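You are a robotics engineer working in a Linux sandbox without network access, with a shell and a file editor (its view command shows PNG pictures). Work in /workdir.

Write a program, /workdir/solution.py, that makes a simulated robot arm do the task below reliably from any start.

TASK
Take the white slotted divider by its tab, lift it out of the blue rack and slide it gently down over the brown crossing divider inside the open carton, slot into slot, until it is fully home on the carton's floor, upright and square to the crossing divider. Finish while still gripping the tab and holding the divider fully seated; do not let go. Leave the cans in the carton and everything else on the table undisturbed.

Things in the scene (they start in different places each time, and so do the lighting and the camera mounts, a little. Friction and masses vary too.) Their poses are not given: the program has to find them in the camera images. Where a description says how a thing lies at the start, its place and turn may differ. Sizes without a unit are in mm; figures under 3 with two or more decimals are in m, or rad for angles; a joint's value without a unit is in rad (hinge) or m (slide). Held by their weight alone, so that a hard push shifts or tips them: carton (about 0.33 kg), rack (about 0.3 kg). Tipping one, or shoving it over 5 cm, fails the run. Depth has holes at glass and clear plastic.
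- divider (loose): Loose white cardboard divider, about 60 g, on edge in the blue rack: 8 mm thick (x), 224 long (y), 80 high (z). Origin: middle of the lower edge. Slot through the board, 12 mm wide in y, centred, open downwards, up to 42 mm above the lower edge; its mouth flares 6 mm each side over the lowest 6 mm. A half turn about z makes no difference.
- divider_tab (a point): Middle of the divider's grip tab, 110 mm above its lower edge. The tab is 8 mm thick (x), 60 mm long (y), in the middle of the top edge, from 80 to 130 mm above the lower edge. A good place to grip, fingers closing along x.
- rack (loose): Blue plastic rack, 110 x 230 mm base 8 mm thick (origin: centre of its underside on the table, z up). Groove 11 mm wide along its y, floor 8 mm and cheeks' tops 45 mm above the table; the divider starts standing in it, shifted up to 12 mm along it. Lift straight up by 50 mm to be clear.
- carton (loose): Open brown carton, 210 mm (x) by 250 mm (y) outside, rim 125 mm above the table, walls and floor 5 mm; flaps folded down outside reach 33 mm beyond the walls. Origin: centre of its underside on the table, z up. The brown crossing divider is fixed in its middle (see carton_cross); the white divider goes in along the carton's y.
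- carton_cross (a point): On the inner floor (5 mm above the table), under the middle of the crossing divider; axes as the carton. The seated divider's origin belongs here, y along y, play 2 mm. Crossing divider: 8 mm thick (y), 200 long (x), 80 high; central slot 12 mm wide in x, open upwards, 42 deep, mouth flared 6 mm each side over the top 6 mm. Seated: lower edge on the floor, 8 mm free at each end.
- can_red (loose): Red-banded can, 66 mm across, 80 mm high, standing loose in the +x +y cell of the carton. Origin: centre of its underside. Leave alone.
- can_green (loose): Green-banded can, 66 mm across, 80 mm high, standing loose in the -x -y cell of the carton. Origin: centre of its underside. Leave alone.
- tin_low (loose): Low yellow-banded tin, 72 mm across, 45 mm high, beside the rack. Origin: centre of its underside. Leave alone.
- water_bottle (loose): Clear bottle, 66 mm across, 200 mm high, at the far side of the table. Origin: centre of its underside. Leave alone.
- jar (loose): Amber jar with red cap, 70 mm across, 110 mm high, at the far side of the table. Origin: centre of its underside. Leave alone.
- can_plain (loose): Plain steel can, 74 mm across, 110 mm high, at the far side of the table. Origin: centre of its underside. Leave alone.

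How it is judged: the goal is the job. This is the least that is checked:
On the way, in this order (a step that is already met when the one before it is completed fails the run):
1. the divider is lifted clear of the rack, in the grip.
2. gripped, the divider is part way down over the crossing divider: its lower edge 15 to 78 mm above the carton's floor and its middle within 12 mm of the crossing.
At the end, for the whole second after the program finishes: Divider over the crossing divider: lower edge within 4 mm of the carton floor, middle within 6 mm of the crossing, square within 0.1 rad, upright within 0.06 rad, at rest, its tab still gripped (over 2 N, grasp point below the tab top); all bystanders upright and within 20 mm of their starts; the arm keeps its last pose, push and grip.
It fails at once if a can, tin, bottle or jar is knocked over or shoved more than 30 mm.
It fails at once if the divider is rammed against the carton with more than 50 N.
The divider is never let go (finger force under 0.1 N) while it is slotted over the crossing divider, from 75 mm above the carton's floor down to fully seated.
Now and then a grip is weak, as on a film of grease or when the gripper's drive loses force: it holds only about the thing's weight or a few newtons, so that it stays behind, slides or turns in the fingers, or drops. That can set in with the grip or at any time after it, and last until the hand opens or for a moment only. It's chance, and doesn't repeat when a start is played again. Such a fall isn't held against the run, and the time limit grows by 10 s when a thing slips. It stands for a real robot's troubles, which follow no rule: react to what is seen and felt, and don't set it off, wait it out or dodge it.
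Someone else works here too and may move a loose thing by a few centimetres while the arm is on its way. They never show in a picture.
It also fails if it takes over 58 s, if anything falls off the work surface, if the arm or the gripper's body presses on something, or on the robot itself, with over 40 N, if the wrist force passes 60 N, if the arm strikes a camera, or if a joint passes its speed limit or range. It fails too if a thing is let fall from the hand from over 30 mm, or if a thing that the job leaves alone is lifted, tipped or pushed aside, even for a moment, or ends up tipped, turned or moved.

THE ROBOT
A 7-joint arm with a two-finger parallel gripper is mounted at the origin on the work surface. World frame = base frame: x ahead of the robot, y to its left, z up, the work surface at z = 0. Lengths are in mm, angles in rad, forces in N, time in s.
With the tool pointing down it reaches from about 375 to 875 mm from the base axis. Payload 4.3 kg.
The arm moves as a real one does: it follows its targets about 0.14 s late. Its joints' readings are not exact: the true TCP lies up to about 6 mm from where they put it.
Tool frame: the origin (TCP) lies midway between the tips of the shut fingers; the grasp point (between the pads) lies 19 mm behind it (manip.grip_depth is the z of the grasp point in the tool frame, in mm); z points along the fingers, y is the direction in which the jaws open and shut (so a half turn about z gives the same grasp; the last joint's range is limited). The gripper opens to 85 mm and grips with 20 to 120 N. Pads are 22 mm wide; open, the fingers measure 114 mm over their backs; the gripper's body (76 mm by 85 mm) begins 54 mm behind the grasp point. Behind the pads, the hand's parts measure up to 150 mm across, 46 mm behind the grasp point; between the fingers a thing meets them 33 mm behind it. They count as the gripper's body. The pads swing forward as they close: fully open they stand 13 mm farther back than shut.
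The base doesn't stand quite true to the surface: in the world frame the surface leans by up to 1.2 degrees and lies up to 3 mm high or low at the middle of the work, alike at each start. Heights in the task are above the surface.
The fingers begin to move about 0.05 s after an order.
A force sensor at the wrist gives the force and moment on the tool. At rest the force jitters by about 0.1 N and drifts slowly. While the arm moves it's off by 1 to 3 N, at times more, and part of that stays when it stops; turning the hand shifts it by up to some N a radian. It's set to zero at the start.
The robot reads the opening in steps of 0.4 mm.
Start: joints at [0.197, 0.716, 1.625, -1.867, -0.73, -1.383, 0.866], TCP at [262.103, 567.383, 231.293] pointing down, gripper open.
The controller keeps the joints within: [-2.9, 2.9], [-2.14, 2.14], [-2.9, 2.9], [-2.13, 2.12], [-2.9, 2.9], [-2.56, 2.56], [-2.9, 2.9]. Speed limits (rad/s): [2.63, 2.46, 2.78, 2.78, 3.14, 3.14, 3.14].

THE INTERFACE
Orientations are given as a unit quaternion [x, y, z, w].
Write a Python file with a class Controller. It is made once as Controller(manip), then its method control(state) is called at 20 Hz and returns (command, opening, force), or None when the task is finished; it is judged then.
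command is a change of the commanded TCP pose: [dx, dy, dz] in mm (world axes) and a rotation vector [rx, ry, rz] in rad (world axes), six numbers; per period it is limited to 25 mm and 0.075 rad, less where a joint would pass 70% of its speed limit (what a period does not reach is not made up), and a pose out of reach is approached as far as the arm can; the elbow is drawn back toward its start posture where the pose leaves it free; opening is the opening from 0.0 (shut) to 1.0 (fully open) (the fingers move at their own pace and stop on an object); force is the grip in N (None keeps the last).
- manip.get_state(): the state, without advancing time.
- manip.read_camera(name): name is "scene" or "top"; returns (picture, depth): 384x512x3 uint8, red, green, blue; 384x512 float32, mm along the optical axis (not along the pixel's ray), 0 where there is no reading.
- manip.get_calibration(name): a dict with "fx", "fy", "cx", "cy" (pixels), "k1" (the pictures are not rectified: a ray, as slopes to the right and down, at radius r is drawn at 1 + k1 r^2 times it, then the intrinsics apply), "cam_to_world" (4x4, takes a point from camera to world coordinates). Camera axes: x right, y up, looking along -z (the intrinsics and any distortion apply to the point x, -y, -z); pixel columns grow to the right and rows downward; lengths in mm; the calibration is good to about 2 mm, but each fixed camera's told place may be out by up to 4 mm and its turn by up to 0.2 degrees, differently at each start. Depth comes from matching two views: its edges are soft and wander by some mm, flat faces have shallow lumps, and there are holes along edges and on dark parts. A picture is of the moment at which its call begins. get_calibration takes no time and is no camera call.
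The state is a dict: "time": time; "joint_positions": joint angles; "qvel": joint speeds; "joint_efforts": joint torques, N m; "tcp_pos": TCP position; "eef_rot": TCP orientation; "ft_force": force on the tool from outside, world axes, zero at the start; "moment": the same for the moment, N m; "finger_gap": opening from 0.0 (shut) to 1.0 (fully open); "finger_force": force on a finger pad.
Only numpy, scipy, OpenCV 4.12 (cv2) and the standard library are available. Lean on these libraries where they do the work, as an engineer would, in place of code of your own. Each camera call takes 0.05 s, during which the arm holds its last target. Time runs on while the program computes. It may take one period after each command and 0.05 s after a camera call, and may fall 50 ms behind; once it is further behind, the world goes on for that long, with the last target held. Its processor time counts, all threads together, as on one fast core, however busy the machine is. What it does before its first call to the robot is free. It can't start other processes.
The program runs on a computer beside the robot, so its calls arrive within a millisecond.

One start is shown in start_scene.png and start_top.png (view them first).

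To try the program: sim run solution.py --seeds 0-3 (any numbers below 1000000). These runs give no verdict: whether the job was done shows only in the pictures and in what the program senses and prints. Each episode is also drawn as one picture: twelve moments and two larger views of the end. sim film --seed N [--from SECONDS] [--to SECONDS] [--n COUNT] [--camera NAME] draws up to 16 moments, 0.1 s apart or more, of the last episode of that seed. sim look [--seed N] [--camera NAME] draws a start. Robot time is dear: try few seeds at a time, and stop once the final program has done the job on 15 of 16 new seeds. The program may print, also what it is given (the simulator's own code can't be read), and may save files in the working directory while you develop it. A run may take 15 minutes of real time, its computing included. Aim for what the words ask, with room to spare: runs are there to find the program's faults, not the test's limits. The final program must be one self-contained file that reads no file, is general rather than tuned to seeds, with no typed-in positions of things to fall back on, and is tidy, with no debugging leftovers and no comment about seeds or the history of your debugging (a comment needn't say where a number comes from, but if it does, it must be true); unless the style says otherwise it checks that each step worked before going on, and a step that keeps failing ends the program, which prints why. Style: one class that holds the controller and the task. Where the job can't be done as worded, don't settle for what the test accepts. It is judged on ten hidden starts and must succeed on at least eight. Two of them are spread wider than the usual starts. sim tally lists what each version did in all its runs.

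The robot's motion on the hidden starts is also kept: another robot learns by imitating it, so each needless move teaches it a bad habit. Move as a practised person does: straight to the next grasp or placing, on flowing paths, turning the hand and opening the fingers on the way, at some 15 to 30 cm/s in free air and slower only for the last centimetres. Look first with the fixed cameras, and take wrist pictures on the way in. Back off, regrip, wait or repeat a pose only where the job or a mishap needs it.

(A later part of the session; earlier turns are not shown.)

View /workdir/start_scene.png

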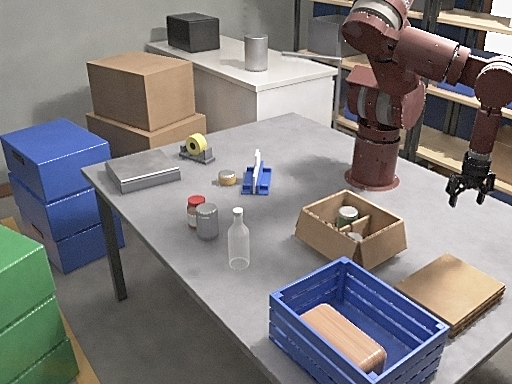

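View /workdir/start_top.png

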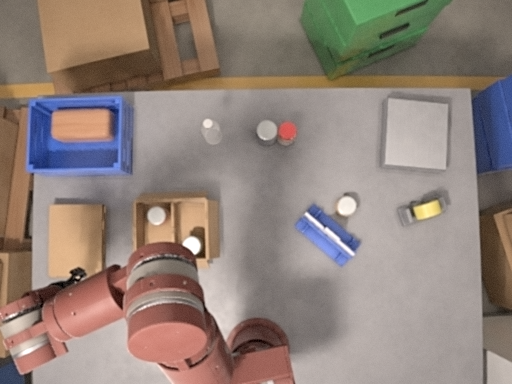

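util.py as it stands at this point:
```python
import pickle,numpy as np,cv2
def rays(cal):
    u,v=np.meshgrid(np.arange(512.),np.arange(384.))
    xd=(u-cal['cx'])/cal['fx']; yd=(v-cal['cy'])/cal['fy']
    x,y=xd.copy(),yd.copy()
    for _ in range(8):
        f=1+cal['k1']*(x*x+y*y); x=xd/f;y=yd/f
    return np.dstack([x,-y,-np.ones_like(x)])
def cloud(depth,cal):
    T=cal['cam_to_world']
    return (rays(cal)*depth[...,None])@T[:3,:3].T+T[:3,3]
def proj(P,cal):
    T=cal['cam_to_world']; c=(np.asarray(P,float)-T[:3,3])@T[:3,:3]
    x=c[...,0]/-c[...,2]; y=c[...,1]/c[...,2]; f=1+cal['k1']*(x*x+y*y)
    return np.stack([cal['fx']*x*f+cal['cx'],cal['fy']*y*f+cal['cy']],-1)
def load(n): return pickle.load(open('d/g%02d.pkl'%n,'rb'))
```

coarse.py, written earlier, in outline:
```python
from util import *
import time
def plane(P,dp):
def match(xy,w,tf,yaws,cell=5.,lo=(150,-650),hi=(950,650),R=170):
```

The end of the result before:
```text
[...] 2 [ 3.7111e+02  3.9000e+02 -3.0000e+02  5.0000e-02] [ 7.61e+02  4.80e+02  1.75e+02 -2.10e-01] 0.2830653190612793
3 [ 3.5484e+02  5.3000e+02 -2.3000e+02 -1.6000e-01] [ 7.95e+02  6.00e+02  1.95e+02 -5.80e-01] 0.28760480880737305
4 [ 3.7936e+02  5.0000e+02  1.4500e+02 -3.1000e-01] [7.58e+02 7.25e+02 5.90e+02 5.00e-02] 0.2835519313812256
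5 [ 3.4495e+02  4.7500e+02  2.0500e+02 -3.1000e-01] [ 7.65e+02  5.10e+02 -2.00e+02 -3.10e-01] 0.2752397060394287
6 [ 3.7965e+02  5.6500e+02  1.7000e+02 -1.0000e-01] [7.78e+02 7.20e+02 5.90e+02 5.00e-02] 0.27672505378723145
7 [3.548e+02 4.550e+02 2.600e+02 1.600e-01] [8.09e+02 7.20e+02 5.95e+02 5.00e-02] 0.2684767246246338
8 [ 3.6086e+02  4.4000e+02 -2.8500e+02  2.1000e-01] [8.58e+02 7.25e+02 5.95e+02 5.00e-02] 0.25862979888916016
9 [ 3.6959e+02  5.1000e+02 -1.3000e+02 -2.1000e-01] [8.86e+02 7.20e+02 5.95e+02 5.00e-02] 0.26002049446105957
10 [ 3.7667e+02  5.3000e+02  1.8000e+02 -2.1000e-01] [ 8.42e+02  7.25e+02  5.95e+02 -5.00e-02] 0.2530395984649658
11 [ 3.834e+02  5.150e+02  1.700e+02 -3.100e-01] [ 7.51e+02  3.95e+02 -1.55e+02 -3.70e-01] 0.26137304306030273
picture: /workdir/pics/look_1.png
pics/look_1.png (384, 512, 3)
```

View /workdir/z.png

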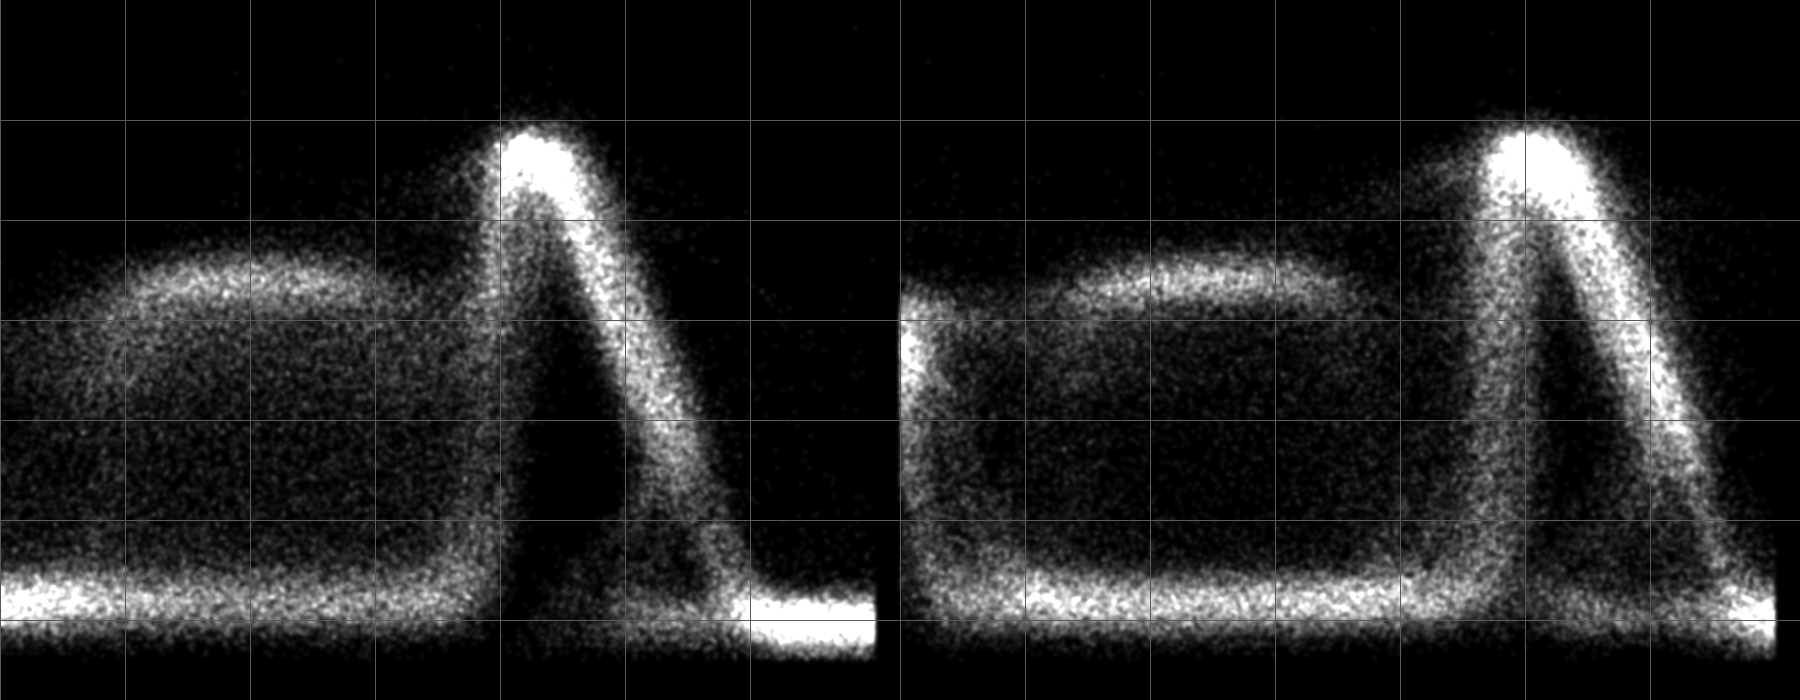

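```bash
cd /workdir; cat > edge.py <<'E'
from util import *
from coarse import plane,match
from scipy.spatial.transform import Rotation as Rot
import time
def pieces(lines,step=24.,n=6):
    out=[];ids=[]
    for k,(a,b) in enumerate(lines):
        a,b=np.array(a,float),np.array(b,float);L=np.linalg.norm(b-a); m=max(1,round((L-6)/step))
        t=(3+(L-6)*(np.arange(m*n)+.5)/(m*n))/L
        out.append((a+t[:,None]*(b-a)).reshape(m,n,3)); ids+=[k]*m
    return np.vstack(out),np.array(ids)
def box(c,h,R=np.eye(3)): return (np.array(c,float),np.array(h,float),R)
def divider_model():
    L=[]
    for x in(-4,4):
        for s in(-1,1):
            o=[(12,0),(112,0),(112,80),(30,80),(30,130)]
            L+=[((x,s*a[0],a[1]),(x,s*b[0],b[1])) for a,b in zip(o,o[1:])]
            L.append(((x,6*s,6),(x,6*s,42)))
        L.append(((x,-30,130),(x,30,130)))
    B=[box((0,-59,40),(4,53,40)),box((0,59,40),(4,53,40)),box((0,0,61),(4,7,19)),box((0,0,104),(4,30,26))]
    return pieces(L)+(B,)
def carton_model(FZ=35,FO=33,FS=0):
    L=[];B=[]
    for k,(a,b) in enumerate([(105,125),(125,105)]*2):
        R=Rot.from_euler('z',k*np.pi/2).as_matrix()
        l=[((a-5,5-b,125),(a-5,b-5,125)),((a,-b,125),(a,b,125)),((a+FO,-b+FS,FZ),(a+FO,b-FS,FZ)),
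           ((a+2,b-FS,125),(a+FO,b-FS,FZ)),((a+2,-b+FS,125),(a+FO,-b+FS,FZ)),((a-5,b-5,5),(a-5,b-5,125))]
        L+=[(R@p,R@q) for p,q in l]
        B.append(box(R@[a-2.5,0,62.5],(2.5,b,62.5),R))
        B.append(box(R@[a+FO/2-1,0,(125+FZ)/2],(1,b,np.hypot(FO,125-FZ)/2),R@Rot.from_euler('y',-np.arctan2(FO,125-FZ)).as_matrix()))
    for y in(-4,4):
        for s in(-1,1): L.append(((12*s,y,85),(100*s,y,85)))
    B.append(box((0,0,45),(100,4,40)))
    return pieces(L)+(B,)
def hidden(P,eye,B):
    hid=np.zeros(len(P),bool)
    for c,h,R in B:
        p=(P-c)@R; d=(eye-P)@R; d[d==0]=1e-9
        t0=(-(h-.3)-p)/d;t1=((h-.3)-p)/d
        a=np.minimum(t0,t1).max(1);b=np.maximum(t0,t1).min(1)
        hid|=(a<b)&(b>0)
    return hid
def overlay(im,cal,model,p,R,S=7,col=(0,255,0),half=60):
    pts,ids,B=model; P=pts.reshape(-1,3); eye=(cal['cam_to_world'][:3,3]-p)@R
    uv=proj(P[~hidden(P,eye,B)]@R.T+p,cal); c=proj(p+[0,0,60],cal).round().astype(int)-half
    o=cv2.warpAffine(im,np.array([[S,0,-c[0]*S],[0,S,-c[1]*S]],float),(2*half*S,2*half*S),flags=cv2.INTER_CUBIC)
    for q in (uv-c)*S: cv2.circle(o,tuple(q.round().astype(int)),1,col,-1)
    return o[...,::-1]
OFF=np.arange(-6,6.01,.25)
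def feat(im):
    f=cv2.cvtColor(im,cv2.COLOR_RGB2YCrCb).astype(np.float32); f[...,1:]*=2.5; return f
def profiles(F,dp,cal,model,p,R,extra=()):
    pts,ids,B=model; T=cal['cam_to_world']; eye=(T[:3,3]-p)@R
    mid=pts.mean(1); keep=~hidden(mid,eye,list(B)+list(extra))
    W=pts[keep]@R.T+p; uv=proj(W,cal); t=uv[:,-1]-uv[:,0]; ln=np.linalg.norm(t,axis=1); nrm=np.c_[-t[:,1],t[:,0]]/ln[:,None]
    near=cv2.erode(np.where(dp>0,dp,1e4).astype(np.float32),np.ones((5,5),np.uint8))
    ij=np.clip(uv.round().astype(int),0,[511,383]); z=-((W-T[:3,3])@T[:3,2])
    free=(near[ij[...,1],ij[...,0]]>z-130).all(1)&(ln>1.5)
    W,uv,nrm,ln=W[free],uv[free],nrm[free],ln[free]
    g=(uv[:,:,None,:]+OFF[None,None,:,None]*nrm[:,None,None,:]).astype(np.float32)
    n=len(W); pr=cv2.remap(F,g.reshape(n*6,-1,2),None,cv2.INTER_CUBIC).reshape(n,6,-1,3).mean(1)
    d=np.zeros(pr.shape[:2]); d[:,2:-2]=np.linalg.norm(pr[:,4:]-pr[:,:-4],axis=2)
    c=W.mean(1); J=np.stack([((proj(c+e,cal)-proj(c,cal))*nrm).sum(1) for e in np.eye(3)],1)
    J=np.c_[J,np.cross(c-p,J)]
    return d,J,np.sqrt(np.minimum(ln/6,1)),ids[keep][free]
def fit(F,dp,cal,model,p,R,extra=(),sig=(20,20,.01,1e-5,1e-5,.1),search=True):
    sig=np.array(sig,float); tot=np.zeros(6)
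    for it in range(3):
        d,J,w,ids=profiles(F,dp,cal,model,p,R,extra); x=np.zeros(6); n=len(d)
        if it==0 and search:
            g=np.arange(-14,14.1,2); X=np.stack(np.meshgrid(g,g,[0],[0],[0],np.arange(-.06,.061,.015)),-1).reshape(-1,6)
            k=np.clip(np.round((X@J.T+6)*4).astype(int),0,48); s=(np.tanh(d/30)*w[:,None])[np.arange(n),k].sum(1); x=X[s.argmax()]
        pk=(d[:,1:-1]>d[:,:-2])&(d[:,1:-1]>=d[:,2:])&(d[:,1:-1]>5)
        pos=OFF[1:-1]+.125*(d[:,2:]-d[:,:-2])/np.maximum(2*d[:,1:-1]-d[:,2:]-d[:,:-2],1e-6)
        for k in range(6):
            e=J@x; sc=np.where(pk,np.tanh(d[:,1:-1]/30)*np.exp(-.5*((pos-e[:,None])/.7)**2),0); j=sc.argmax(1); ww=sc.max(1)*w; y=pos[np.arange(n),j]; y=np.where(ww>0,y,0)
            H=(J.T*ww)@J/.4**2; x=np.linalg.solve(H+np.diag(sig**-2),(J.T*ww)@y/.4**2-tot/sig**2)
        tot+=x; p=p+x[:3]; R=Rot.from_rotvec(x[3:]).as_matrix()@R
    return p,R,dict(q=ww.sum()/w.sum(),n=n,res=y-J@x,w=ww,ids=ids,J=J,H=H)
def Rz(a): return Rot.from_euler('z',a).as_matrix()
def yaw(R): return np.arctan2(R[1,0],R[0,0])
def coarse_div(d):
    im,dp=d['top'][0]; P=cloud(dp,d['top_cal']); w=plane(P,dp); h=P[...,2]-P[...,0]*w[0]-P[...,1]*w[1]-w[2]
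    H,S,V=cv2.cvtColor(im,cv2.COLOR_RGB2HSV).transpose(2,0,1)
    blue=(dp>0)&(H>=100)&(H<=125)&(S>80)&(h>-20)
    tall=cv2.dilate(cv2.morphologyEx((blue&(h>105)).astype(np.uint8),cv2.MORPH_OPEN,np.ones((2,2))),np.ones((41,41)))>0
    m=blue&(h<55)
    return match(P[m][:,:2],np.where(tall[m],-.3,1),lambda x,y:np.where(np.maximum(x-55,y-115)<0,1,np.where(np.maximum(x-55,y-115)<30,-1,0)),np.radians(np.arange(-90,90,3)))
if __name__=='__main__':
    C=pickle.load(open('coarse.pkl','rb')); CM=carton_model(); DM=divider_model(); rows=[]
    Rt=Rot.from_rotvec([.007,.004,0]).as_matrix(); z=lambda x,y:-.004*(x-550)+.007*y
    for n in range(12):
        d=load(n); row=[]; ra=coarse_div(d)
        for nm,M,co,dz,ex in(('car',CM,C[n][0],0,()),('div',DM,ra,8,[box((0,0,14),(12,120,23))])):
            s=''
            for c in('top','scene'):
                im,dp=d[c][0]; t=time.time()
                p,R,I=fit(feat(im),dp,d[c+'_cal'],M,np.array([co[1],co[2],z(co[1],co[2])+dz]),Rt@Rz(co[3]),ex)
                s+=f" | {c} {p[:2].round(1)} {yaw(R):.3f} q{I['q']:.2f} n{I['n']} {time.time()-t:.3f}"
                row.append(overlay(im,d[c+'_cal'],M,p,R,S=4,half=64) if nm=='car' else overlay(im,d[c+'_cal'],M,p,R,S=6,half=43)[:512,:512])
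            print(n,nm,s)
        rows.append(np.hstack(row))
    cv2.imwrite('z.png',np.vstack([rows[k] for k in(0,1,9,11)]))
E
python3 edge.py
```

View /workdir/z.png

```text
0 car  | top [489.  295.3] -0.333 q0.40 n114 0.014 | scene [472.5 293.5] -0.339 q0.62 n115 0.012
0 div  | top [ 484.6 -160.1] 0.046 q0.78 n16 0.006 | scene [ 473.2 -150.9] 0.039 q0.74 n28 0.007
1 car  | top [ 556.1 -214.4] 0.320 q0.39 n139 0.013 | scene [ 564.2 -214.6] 0.312 q0.65 n116 0.011
1 div  | top [577.9 297.6] -0.273 q0.65 n18 0.006 | scene [592.1 304.7] -0.280 q0.73 n28 0.006
2 car  | top [ 384.2 -308.2] 0.051 q0.37 n143 0.013 | scene [ 389.  -300.8] 0.059 q0.58 n124 0.011
2 div  | top [473.3 170.3] -0.201 q0.80 n16 0.006 | scene [477.4 173.1] -0.204 q0.77 n28 0.006
3 car  | top [ 527.  -226.1] -0.152 q0.40 n136 0.012 | scene [ 525.  -237.2] -0.139 q0.66 n116 0.011
3 div  | top [596.3 194.1] -0.596 q0.74 n16 0.006 | scene [601.9 197.9] -0.590 q0.91 n26 0.006
4 car  | top [500.9 140.8] -0.291 q0.40 n128 0.012 | scene [501.1 142.5] -0.293 q0.62 n124 0.012
4 div  | top [ 567.3 -300.8] -0.327 q0.51 n16 0.006 | scene [ 571.8 -293. ] -0.321 q0.79 n27 0.006
5 car  | top [479.9 204.7] -0.286 q0.43 n105 0.011 | scene [478.4 214.8] -0.278 q0.65 n125 0.012
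5 div  | top [ 510.6 -200.2] -0.311 q0.79 n16 0.006 | scene [ 513.4 -182.1] -0.310 q0.87 n27 0.006
6 car  | top [562.8 167.4] -0.087 q0.36 n137 0.012 | scene [568.9 171.8] -0.091 q0.60 n126 0.012
6 div  | top [ 490.7 -305.9] -0.149 q0.59 n16 0.006 | scene [ 496.8 -308.3] -0.154 q0.79 n27 0.006
7 car  | top [453.9 260.8] 0.194 q0.36 n100 0.011 | scene [456.7 262.1] 0.198 q0.64 n118 0.011
7 div  | top [ 581.9 -110.4] -0.194 q0.61 n16 0.006 | scene [ 583.8 -110.8] -0.194 q0.81 n27 0.006
8 car  | top [ 441.1 -285.7] 0.196 q0.41 n139 0.013 | scene [ 440.5 -275.8] 0.196 q0.65 n126 0.011
8 div  | top [523.7 279.6] 0.230 q0.63 n16 0.006 | scene [521.8 290.3] 0.210 q0.66 n28 0.007
9 car  | top [ 506.2 -136.7] -0.213 q0.36 n136 0.012 | scene [ 507.7 -128.3] -0.197 q0.54 n119 0.012
9 div  | top [599.4 239.6] 0.455 q0.80 n16 0.006 | scene [595.8 240.2] 0.451 q0.69 n28 0.006
10 car  | top [528.1 180.8] -0.247 q0.37 n136 0.013 | scene [530.3 188.2] -0.249 q0.59 n124 0.011
10 div  | top [ 563.4 -275. ] -0.055 q0.73 n16 0.006 | scene [ 569.6 -257.5] -0.054 q0.85 n28 0.006
11 car  | top [518.  171.4] -0.356 q0.36 n136 0.013 | scene [521.4 169.4] -0.316 q0.64 n124 0.011
11 div  | top [ 395.7 -155.3] -0.357 q0.71 n16 0.006 | scene [ 400.7 -157.5] -0.360 q0.82 n25 0.007
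```

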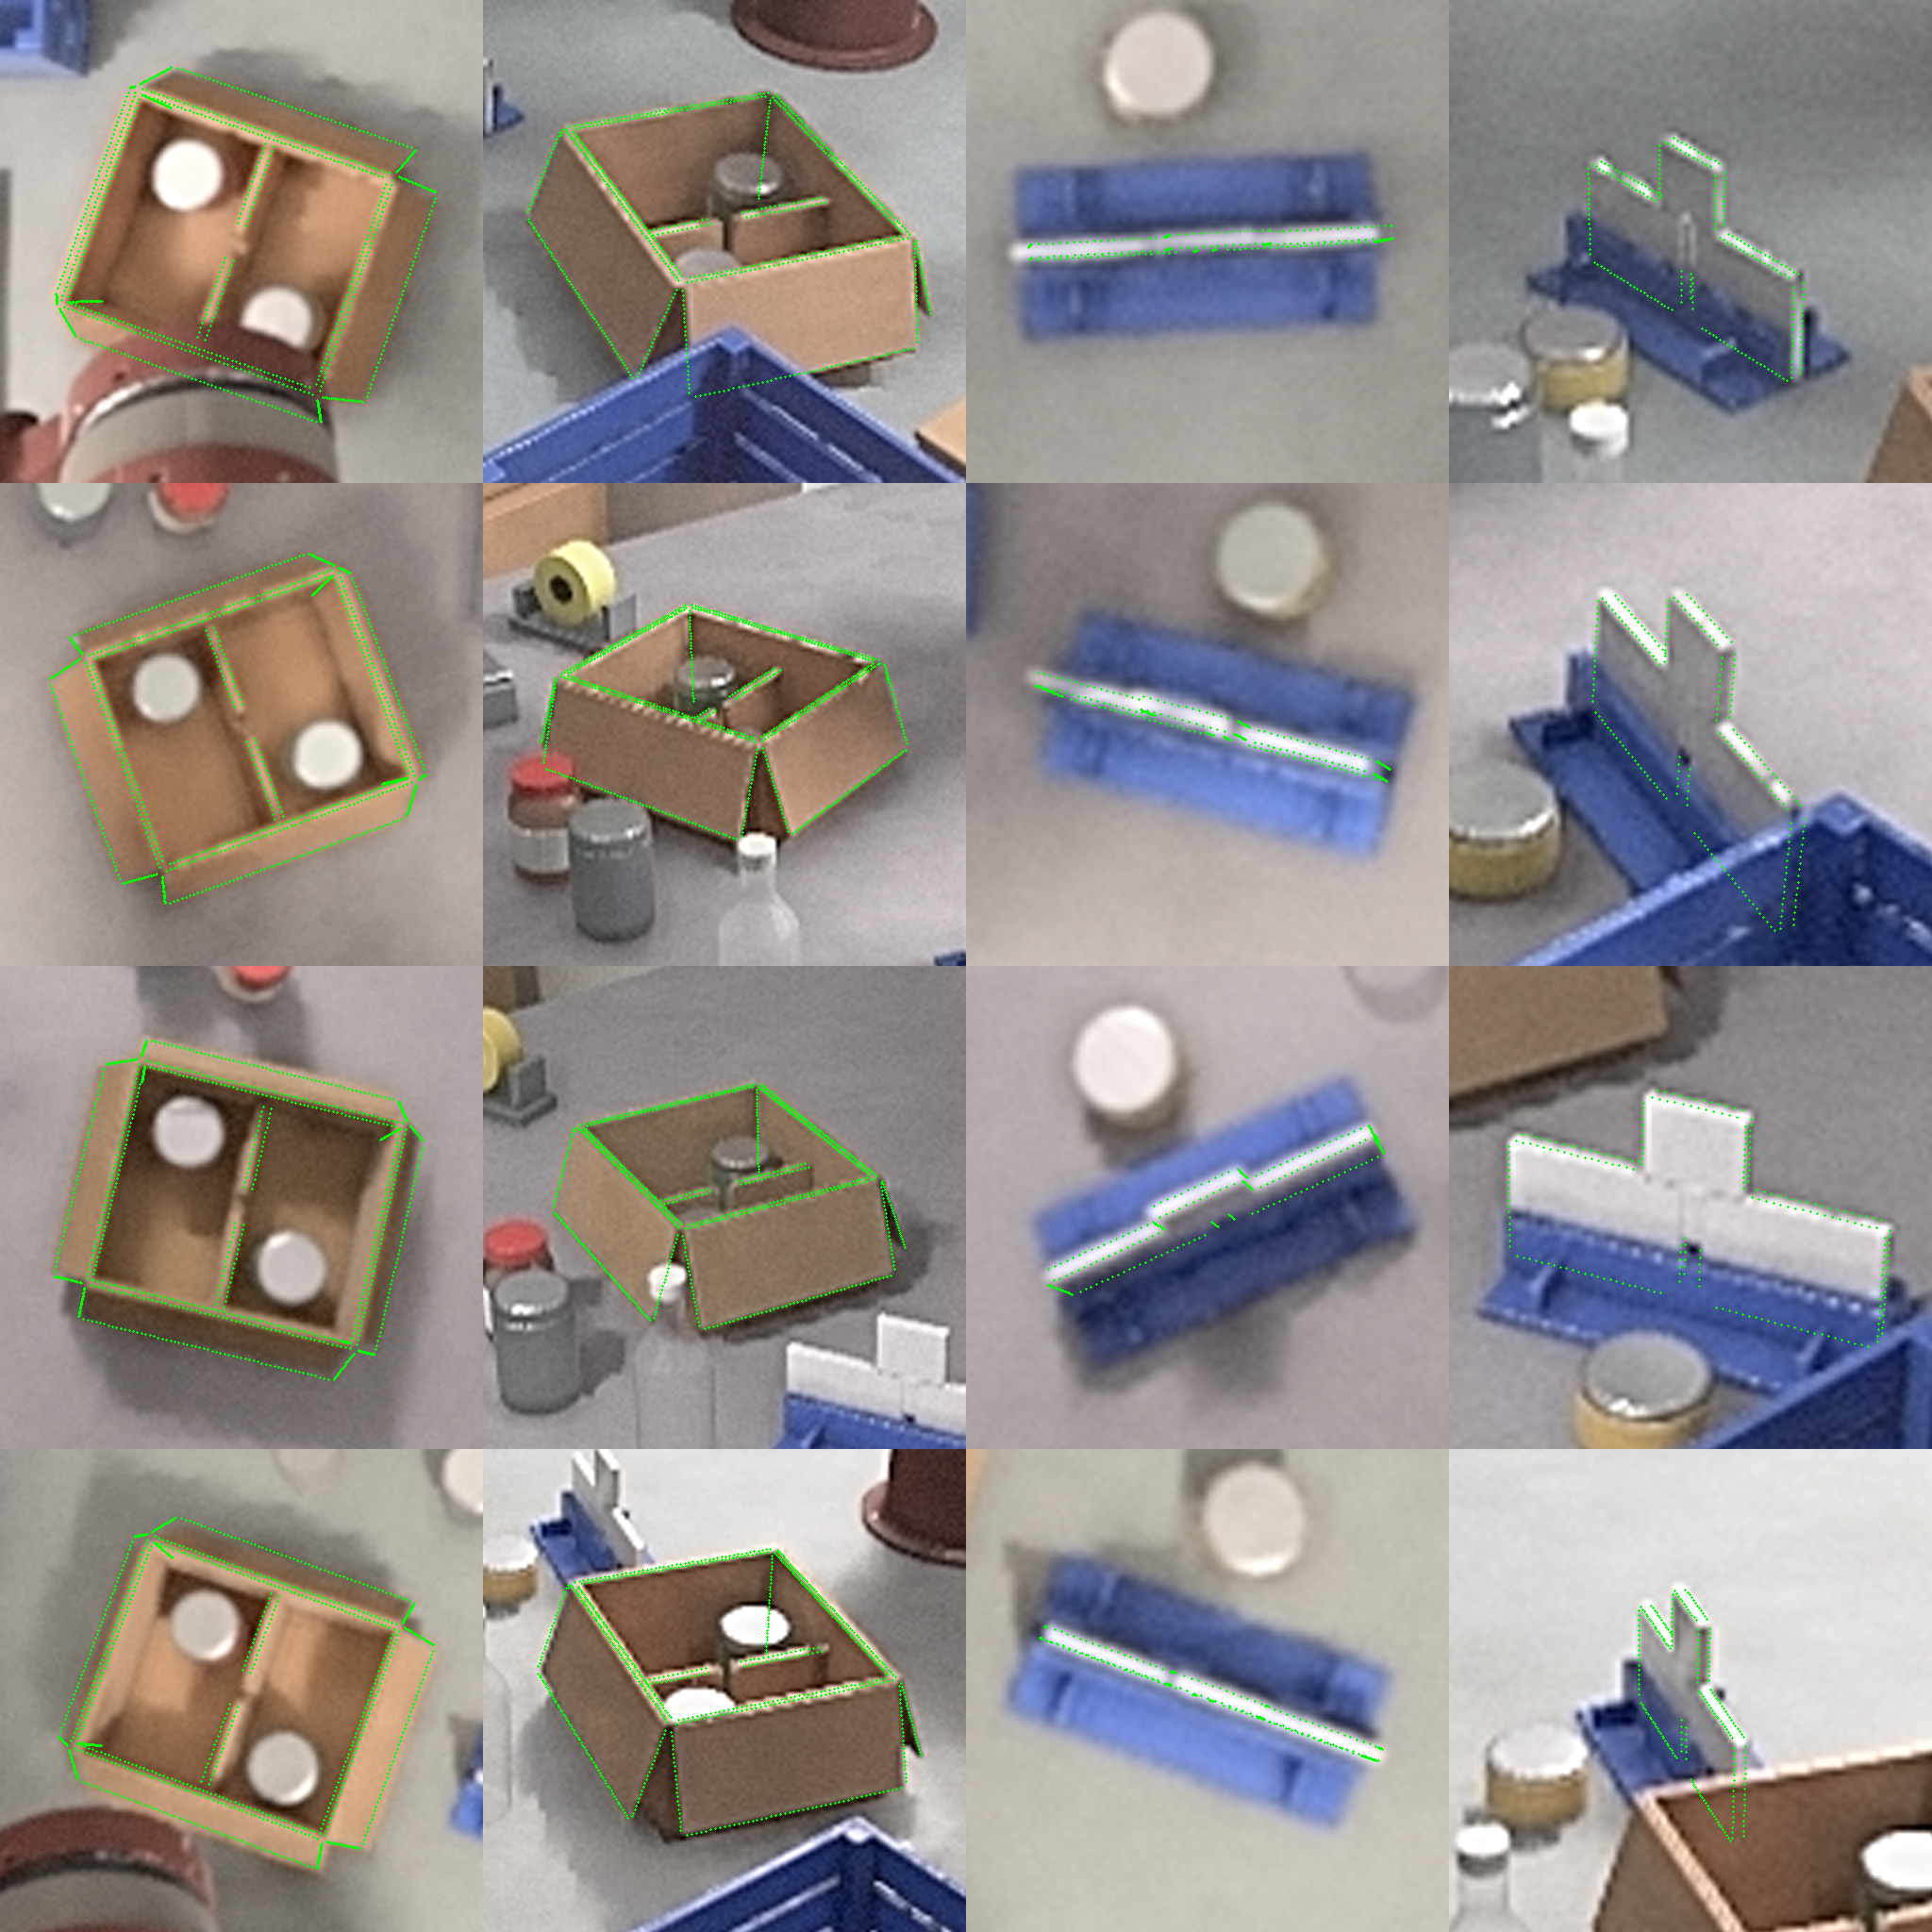

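```bash
cd /workdir; cat > edge2.py <<'E'
from edge import *
import edge
def pieces(lines,step=24.,n=6):
    out=[];ids=[];inw=[];kind=[]
    for k,(a,b,i,kd) in enumerate(lines):
        a,b=np.array(a,float),np.array(b,float);L=np.linalg.norm(b-a); m=max(1,round((L-6)/step))
        t=(3+(L-6)*(np.arange(m*n)+.5)/(m*n))/L
        out.append((a+t[:,None]*(b-a)).reshape(m,n,3)); ids+=[k]*m; inw+=[i]*m; kind+=[kd]*m
    return np.vstack(out),np.array(ids),np.array(inw,float),np.array(kind)
def divider_model():
    L=[]
    for s in(-1,1):
        for x in(-4,4):
            L+=[((x,s*30,80),(x,s*112,80),(-x,0,0),0),((x,s*112,0),(x,s*112,80),(0,-s,0),2),((x,s*30,80),(x,s*30,130),(0,-s,0),2),((x,s*12,0),(x,s*112,0),(0,0,1),2),((x,6*s,6),(x,6*s,42),(0,s,0),2)]
        L+=[((4*s,-30,130),(4*s,30,130),(-s,0,0),0),((-4,112*s,80),(4,112*s,80),(0,-s,0),0),((-4,30*s,130),(4,30*s,130),(0,-s,0),0)]
    return pieces(L)+(edge.divider_model()[2],)
def carton_model(FZ=35,FO=33,FS=0,RO=0):
    L=[]
    for k,(a,b) in enumerate([(105,125),(125,105)]*2):
        R=Rz(k*np.pi/2)
        l=[((a-5,5-b,125),(a-5,b-5,125),(1,0,0),0),((a+RO,-b,125),(a+RO,b,125),(-1,0,0),3),((a+FO,-b+FS,FZ),(a+FO,b-FS,FZ),(-FO,0,125-FZ),1),
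           ((a+2,b-FS,125),(a+FO,b-FS,FZ),(0,-1,0),2),((a+2,-b+FS,125),(a+FO,-b+FS,FZ),(0,1,0),2),((a-5,b-5,5),(a-5,b-5,125),(1,-1,0),2)]
        L+=[(R@p,R@q,R@i,kd) for p,q,i,kd in l]
    for y in(-4,4):
        for s in(-1,1): L.append(((12*s,y,85),(100*s,y,85),(0,-y,0),0))
    return pieces(L)+(edge.carton_model(FZ,FO,FS)[2],)
def feat(im):
    return cv2.transform(im.astype(np.float32),np.array([[.3,.55,.15],[1.,0,-1.]]))
def profiles(F,dp,cal,model,p,R,extra=()):
    pts,ids,inw,kind,B=model; T=cal['cam_to_world']; eye=(T[:3,3]-p)@R
    mid=pts.mean(1); keep=np.flatnonzero(~hidden(mid,eye,list(B)+list(extra)))
    W=pts[keep]@R.T+p; uv=proj(W,cal); t=uv[:,-1]-uv[:,0]; ln=np.linalg.norm(t,axis=1); nrm=np.c_[-t[:,1],t[:,0]]/ln[:,None]
    near=cv2.erode(np.where(dp>0,dp,1e4).astype(np.float32),np.ones((5,5),np.uint8))
    ij=np.clip(uv.round().astype(int),0,[511,383]); z=-((W-T[:3,3])@T[:3,2])
    free=(near[ij[...,1],ij[...,0]]>z-130).all(1)&((ln>1.5)|(kind[keep]==0))
    W,uv,nrm,ln,keep=W[free],uv[free],nrm[free],ln[free],keep[free]
    c=W.mean(1); J=np.stack([((proj(c+e,cal)-proj(c,cal))*nrm).sum(1) for e in np.eye(3)],1)
    sg=np.sign((J*(inw[keep]@R.T)).sum(1))[:,None]; J*=sg; nrm*=sg
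    g=(uv[:,:,None,:]+OFF[None,None,:,None]*nrm[:,None,None,:]).astype(np.float32)
    n=len(W); pr=cv2.remap(F,g.reshape(n*6,-1,2),None,cv2.INTER_CUBIC).reshape(n,6,-1,2).mean(1)
    G=np.zeros(pr.shape); G[:,2:-2]=pr[:,4:]-pr[:,:-4]; k=kind[keep][:,None]
    d=np.select([k==0,k==1,k==2],[G[...,0],1.5*G[...,1],np.linalg.norm(G,axis=2)],np.maximum(G[...,0],1.5*G[...,1])).clip(0)
    J=np.c_[J,np.cross(c-p,J)]
    return d,J,np.sqrt(np.clip(ln/6,.5,1)),ids[keep]
edge.profiles=profiles
def ov(im,cal,M,*a,**k): return overlay(im,cal,(M[0],M[1],M[4]),*a,**k)
if __name__=='__main__':
    C=pickle.load(open('coarse.pkl','rb')); CM=carton_model(); DM=divider_model(); rows=[];res={}
    Rt=Rot.from_rotvec([.007,.004,0]).as_matrix(); z=lambda x,y:-.004*(x-550)+.007*y
    for n in range(12):
        d=load(n); row=[]; ra=coarse_div(d);D=[]
        for nm,M,co,dz,ex in(('car',CM,C[n][0],0,()),('div',DM,ra,8,[box((0,0,14),(12,120,23))])):
            s='';o=[]
            for c in('top','scene'):
                im,dp=d[c][0]; t=time.time()
                p,R,I=fit(feat(im),dp,d[c+'_cal'],M,np.array([co[1],co[2],z(co[1],co[2])+dz]),Rt@Rz(co[3]),ex)
                s+=f" | {c} {p[:2].round(1)} {yaw(R):.3f} q{I['q']:.2f} n{I['n']}"; o.append(np.r_[p[:2],yaw(R)*100])
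                for i,r,w in zip(I['ids'],I['res'],I['w']): res.setdefault((nm,c,i%6 if i<24 and nm=='car' else 6 if nm=='car' else i%13),[]).append((r,w))
                row.append(ov(im,d[c+'_cal'],M,p,R,S=4,half=64) if nm=='car' else ov(im,d[c+'_cal'],M,p,R,S=6,half=43)[:512,:512])
            print(n,nm,s,(o[1]-o[0]).round(1))
        rows.append(np.hstack(row))
    for k in sorted(res):
        r,w=np.array(res[k]).T; m=np.average(r,weights=w+1e-9); print(k,m.round(2),np.sqrt(np.average((r-m)**2,weights=w+1e-9)).round(2),w.mean().round(2))
    cv2.imwrite('z.png',np.vstack([rows[k] for k in(0,5,9,11)]))
E
python3 edge2.py
```

View /workdir/z.png

```text
0 car  | top [487.7 296. ] -0.332 q0.41 n114 | scene [473.  294.1] -0.338 q0.55 n115 [-14.7  -1.9  -0.5]
0 div  | top [ 484.1 -148.8] 0.047 q0.77 n20 | scene [ 473.1 -151.4] 0.040 q0.73 n32 [-10.9  -2.6  -0.7]
1 car  | top [ 556.  -214.5] 0.320 q0.42 n139 | scene [ 568.8 -210.3] 0.319 q0.59 n115 [12.8  4.3 -0.1]
1 div  | top [579.3 301.9] -0.275 q0.67 n22 | scene [591.5 303.5] -0.281 q0.74 n32 [12.1  1.7 -0.6]
2 car  | top [ 385.7 -305.2] 0.058 q0.36 n143 | scene [ 390.  -299.8] 0.060 q0.49 n124 [4.3 5.4 0.2]
2 div  | top [472.7 167.8] -0.200 q0.78 n20 | scene [477.4 173.2] -0.204 q0.75 n32 [ 4.7  5.4 -0.3]
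3 car  | top [ 525.5 -225.9] -0.153 q0.39 n136 | scene [ 528.1 -231.9] -0.140 q0.56 n116 [ 2.6 -6.   1.4]
3 div  | top [597.5 196.3] -0.597 q0.75 n20 | scene [601.3 197.1] -0.590 q0.86 n30 [3.8 0.9 0.8]
4 car  | top [500.6 140.6] -0.289 q0.37 n129 | scene [500.1 141.3] -0.294 q0.50 n124 [-0.6  0.8 -0.5]
4 div  | top [ 570.5 -290.8] -0.322 q0.57 n20 | scene [ 572.5 -291.4] -0.321 q0.78 n31 [ 2.  -0.6  0.1]
5 car  | top [479.1 204.7] -0.282 q0.41 n105 | scene [480.3 216.4] -0.279 q0.54 n125 [ 1.3 11.7  0.3]
5 div  | top [ 511.2 -198.3] -0.311 q0.78 n20 | scene [ 512.8 -183.3] -0.309 q0.82 n31 [ 1.6 15.   0.2]
6 car  | top [562.1 167.2] -0.085 q0.31 n137 | scene [569.1 170.8] -0.080 q0.53 n126 [7.  3.6 0.5]
6 div  | top [ 489.6 -312.3] -0.152 q0.61 n20 | scene [ 496.8 -308.2] -0.154 q0.77 n31 [ 7.2  4.  -0.2]
7 car  | top [452.9 259.3] 0.197 q0.32 n100 | scene [454.6 261.1] 0.198 q0.55 n119 [1.7 1.8 0.1]
7 div  | top [ 581.1 -114.2] -0.198 q0.68 n20 | scene [ 583.8 -110.9] -0.194 q0.79 n31 [2.7 3.3 0.3]
8 car  | top [ 440.9 -285.9] 0.194 q0.39 n139 | scene [ 442.4 -273.6] 0.195 q0.54 n126 [ 1.5 12.4  0.1]
8 div  | top [523.3 281.8] 0.229 q0.65 n20 | scene [521.1 289.5] 0.212 q0.65 n32 [-2.2  7.7 -1.7]
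9 car  | top [ 509.7 -134.2] -0.188 q0.38 n136 | scene [ 507.1 -129.7] -0.196 q0.47 n119 [-2.7  4.6 -0.8]
9 div  | top [600.1 238.1] 0.454 q0.79 n20 | scene [599.  243.6] 0.446 q0.79 n32 [-1.1  5.5 -0.8]
10 car  | top [527.3 181.1] -0.245 q0.33 n136 | scene [530.8 188.5] -0.250 q0.50 n124 [ 3.5  7.4 -0.5]
10 div  | top [ 563.8 -265.9] -0.057 q0.73 n20 | scene [ 569.5 -257.5] -0.054 q0.82 n32 [5.7 8.4 0.3]
11 car  | top [514.4 168. ] -0.326 q0.37 n135 | scene [518.  168.6] -0.328 q0.61 n124 [ 3.5  0.6 -0.1]
11 div  | top [ 395.4 -156.3] -0.357 q0.71 n20 | scene [ 402.  -155.1] -0.357 q0.78 n29 [6.6 1.3 0. ]
('car', 'scene', np.int64(0)) -0.35 0.24 0.59
('car', 'scene', np.int64(1)) -0.44 0.45 0.29
('car', 'scene', np.int64(2)) -0.22 0.31 0.26
('car', 'scene', np.int64(3)) 0.2 0.34 0.65
('car', 'scene', np.int64(4)) 0.23 0.28 0.65
('car', 'scene', np.int64(5)) 0.03 0.37 0.32
('car', 'scene', 6) -0.3 0.18 0.72
('car', 'top', np.int64(0)) -0.32 0.22 0.53
('car', 'top', np.int64(1)) -0.7 0.43 0.16
('car', 'top', np.int64(2)) -0.07 0.4 0.33
('car', 'top', np.int64(3)) 0.42 0.49 0.18
('car', 'top', np.int64(4)) 0.2 0.41 0.25
('car', 'top', np.int64(5)) -0.36 0.39 0.27
('car', 'top', 6) -0.19 0.19 0.65
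('div', 'scene', np.int64(0)) -0.27 0.18 0.66
('div', 'scene', np.int64(1)) -0.01 0.33 0.66
('div', 'scene', np.int64(2)) 0.06 0.29 0.73
('div', 'scene', np.int64(5)) -0.27 0.17 0.66
('div', 'scene', np.int64(6)) 0.01 0.24 0.65
('div', 'scene', np.int64(7)) 0.07 0.26 0.64
('div', 'scene', np.int64(10)) -0.31 0.17 0.67
('div', 'scene', np.int64(11)) -0.28 0.42 0.45
('div', 'scene', np.int64(12)) -0.36 0.26 0.46
('div', 'top', np.int64(0)) -0.52 0.18 0.63
('div', 'top', np.int64(1)) 0.05 0.02 0.6
('div', 'top', np.int64(5)) -0.41 0.16 0.78
('div', 'top', np.int64(10)) -0.47 0.19 0.69
('div', 'top', np.int64(11)) -0.19 0.22 0.56
('div', 'top', np.int64(12)) -0.2 0.31 0.45
```

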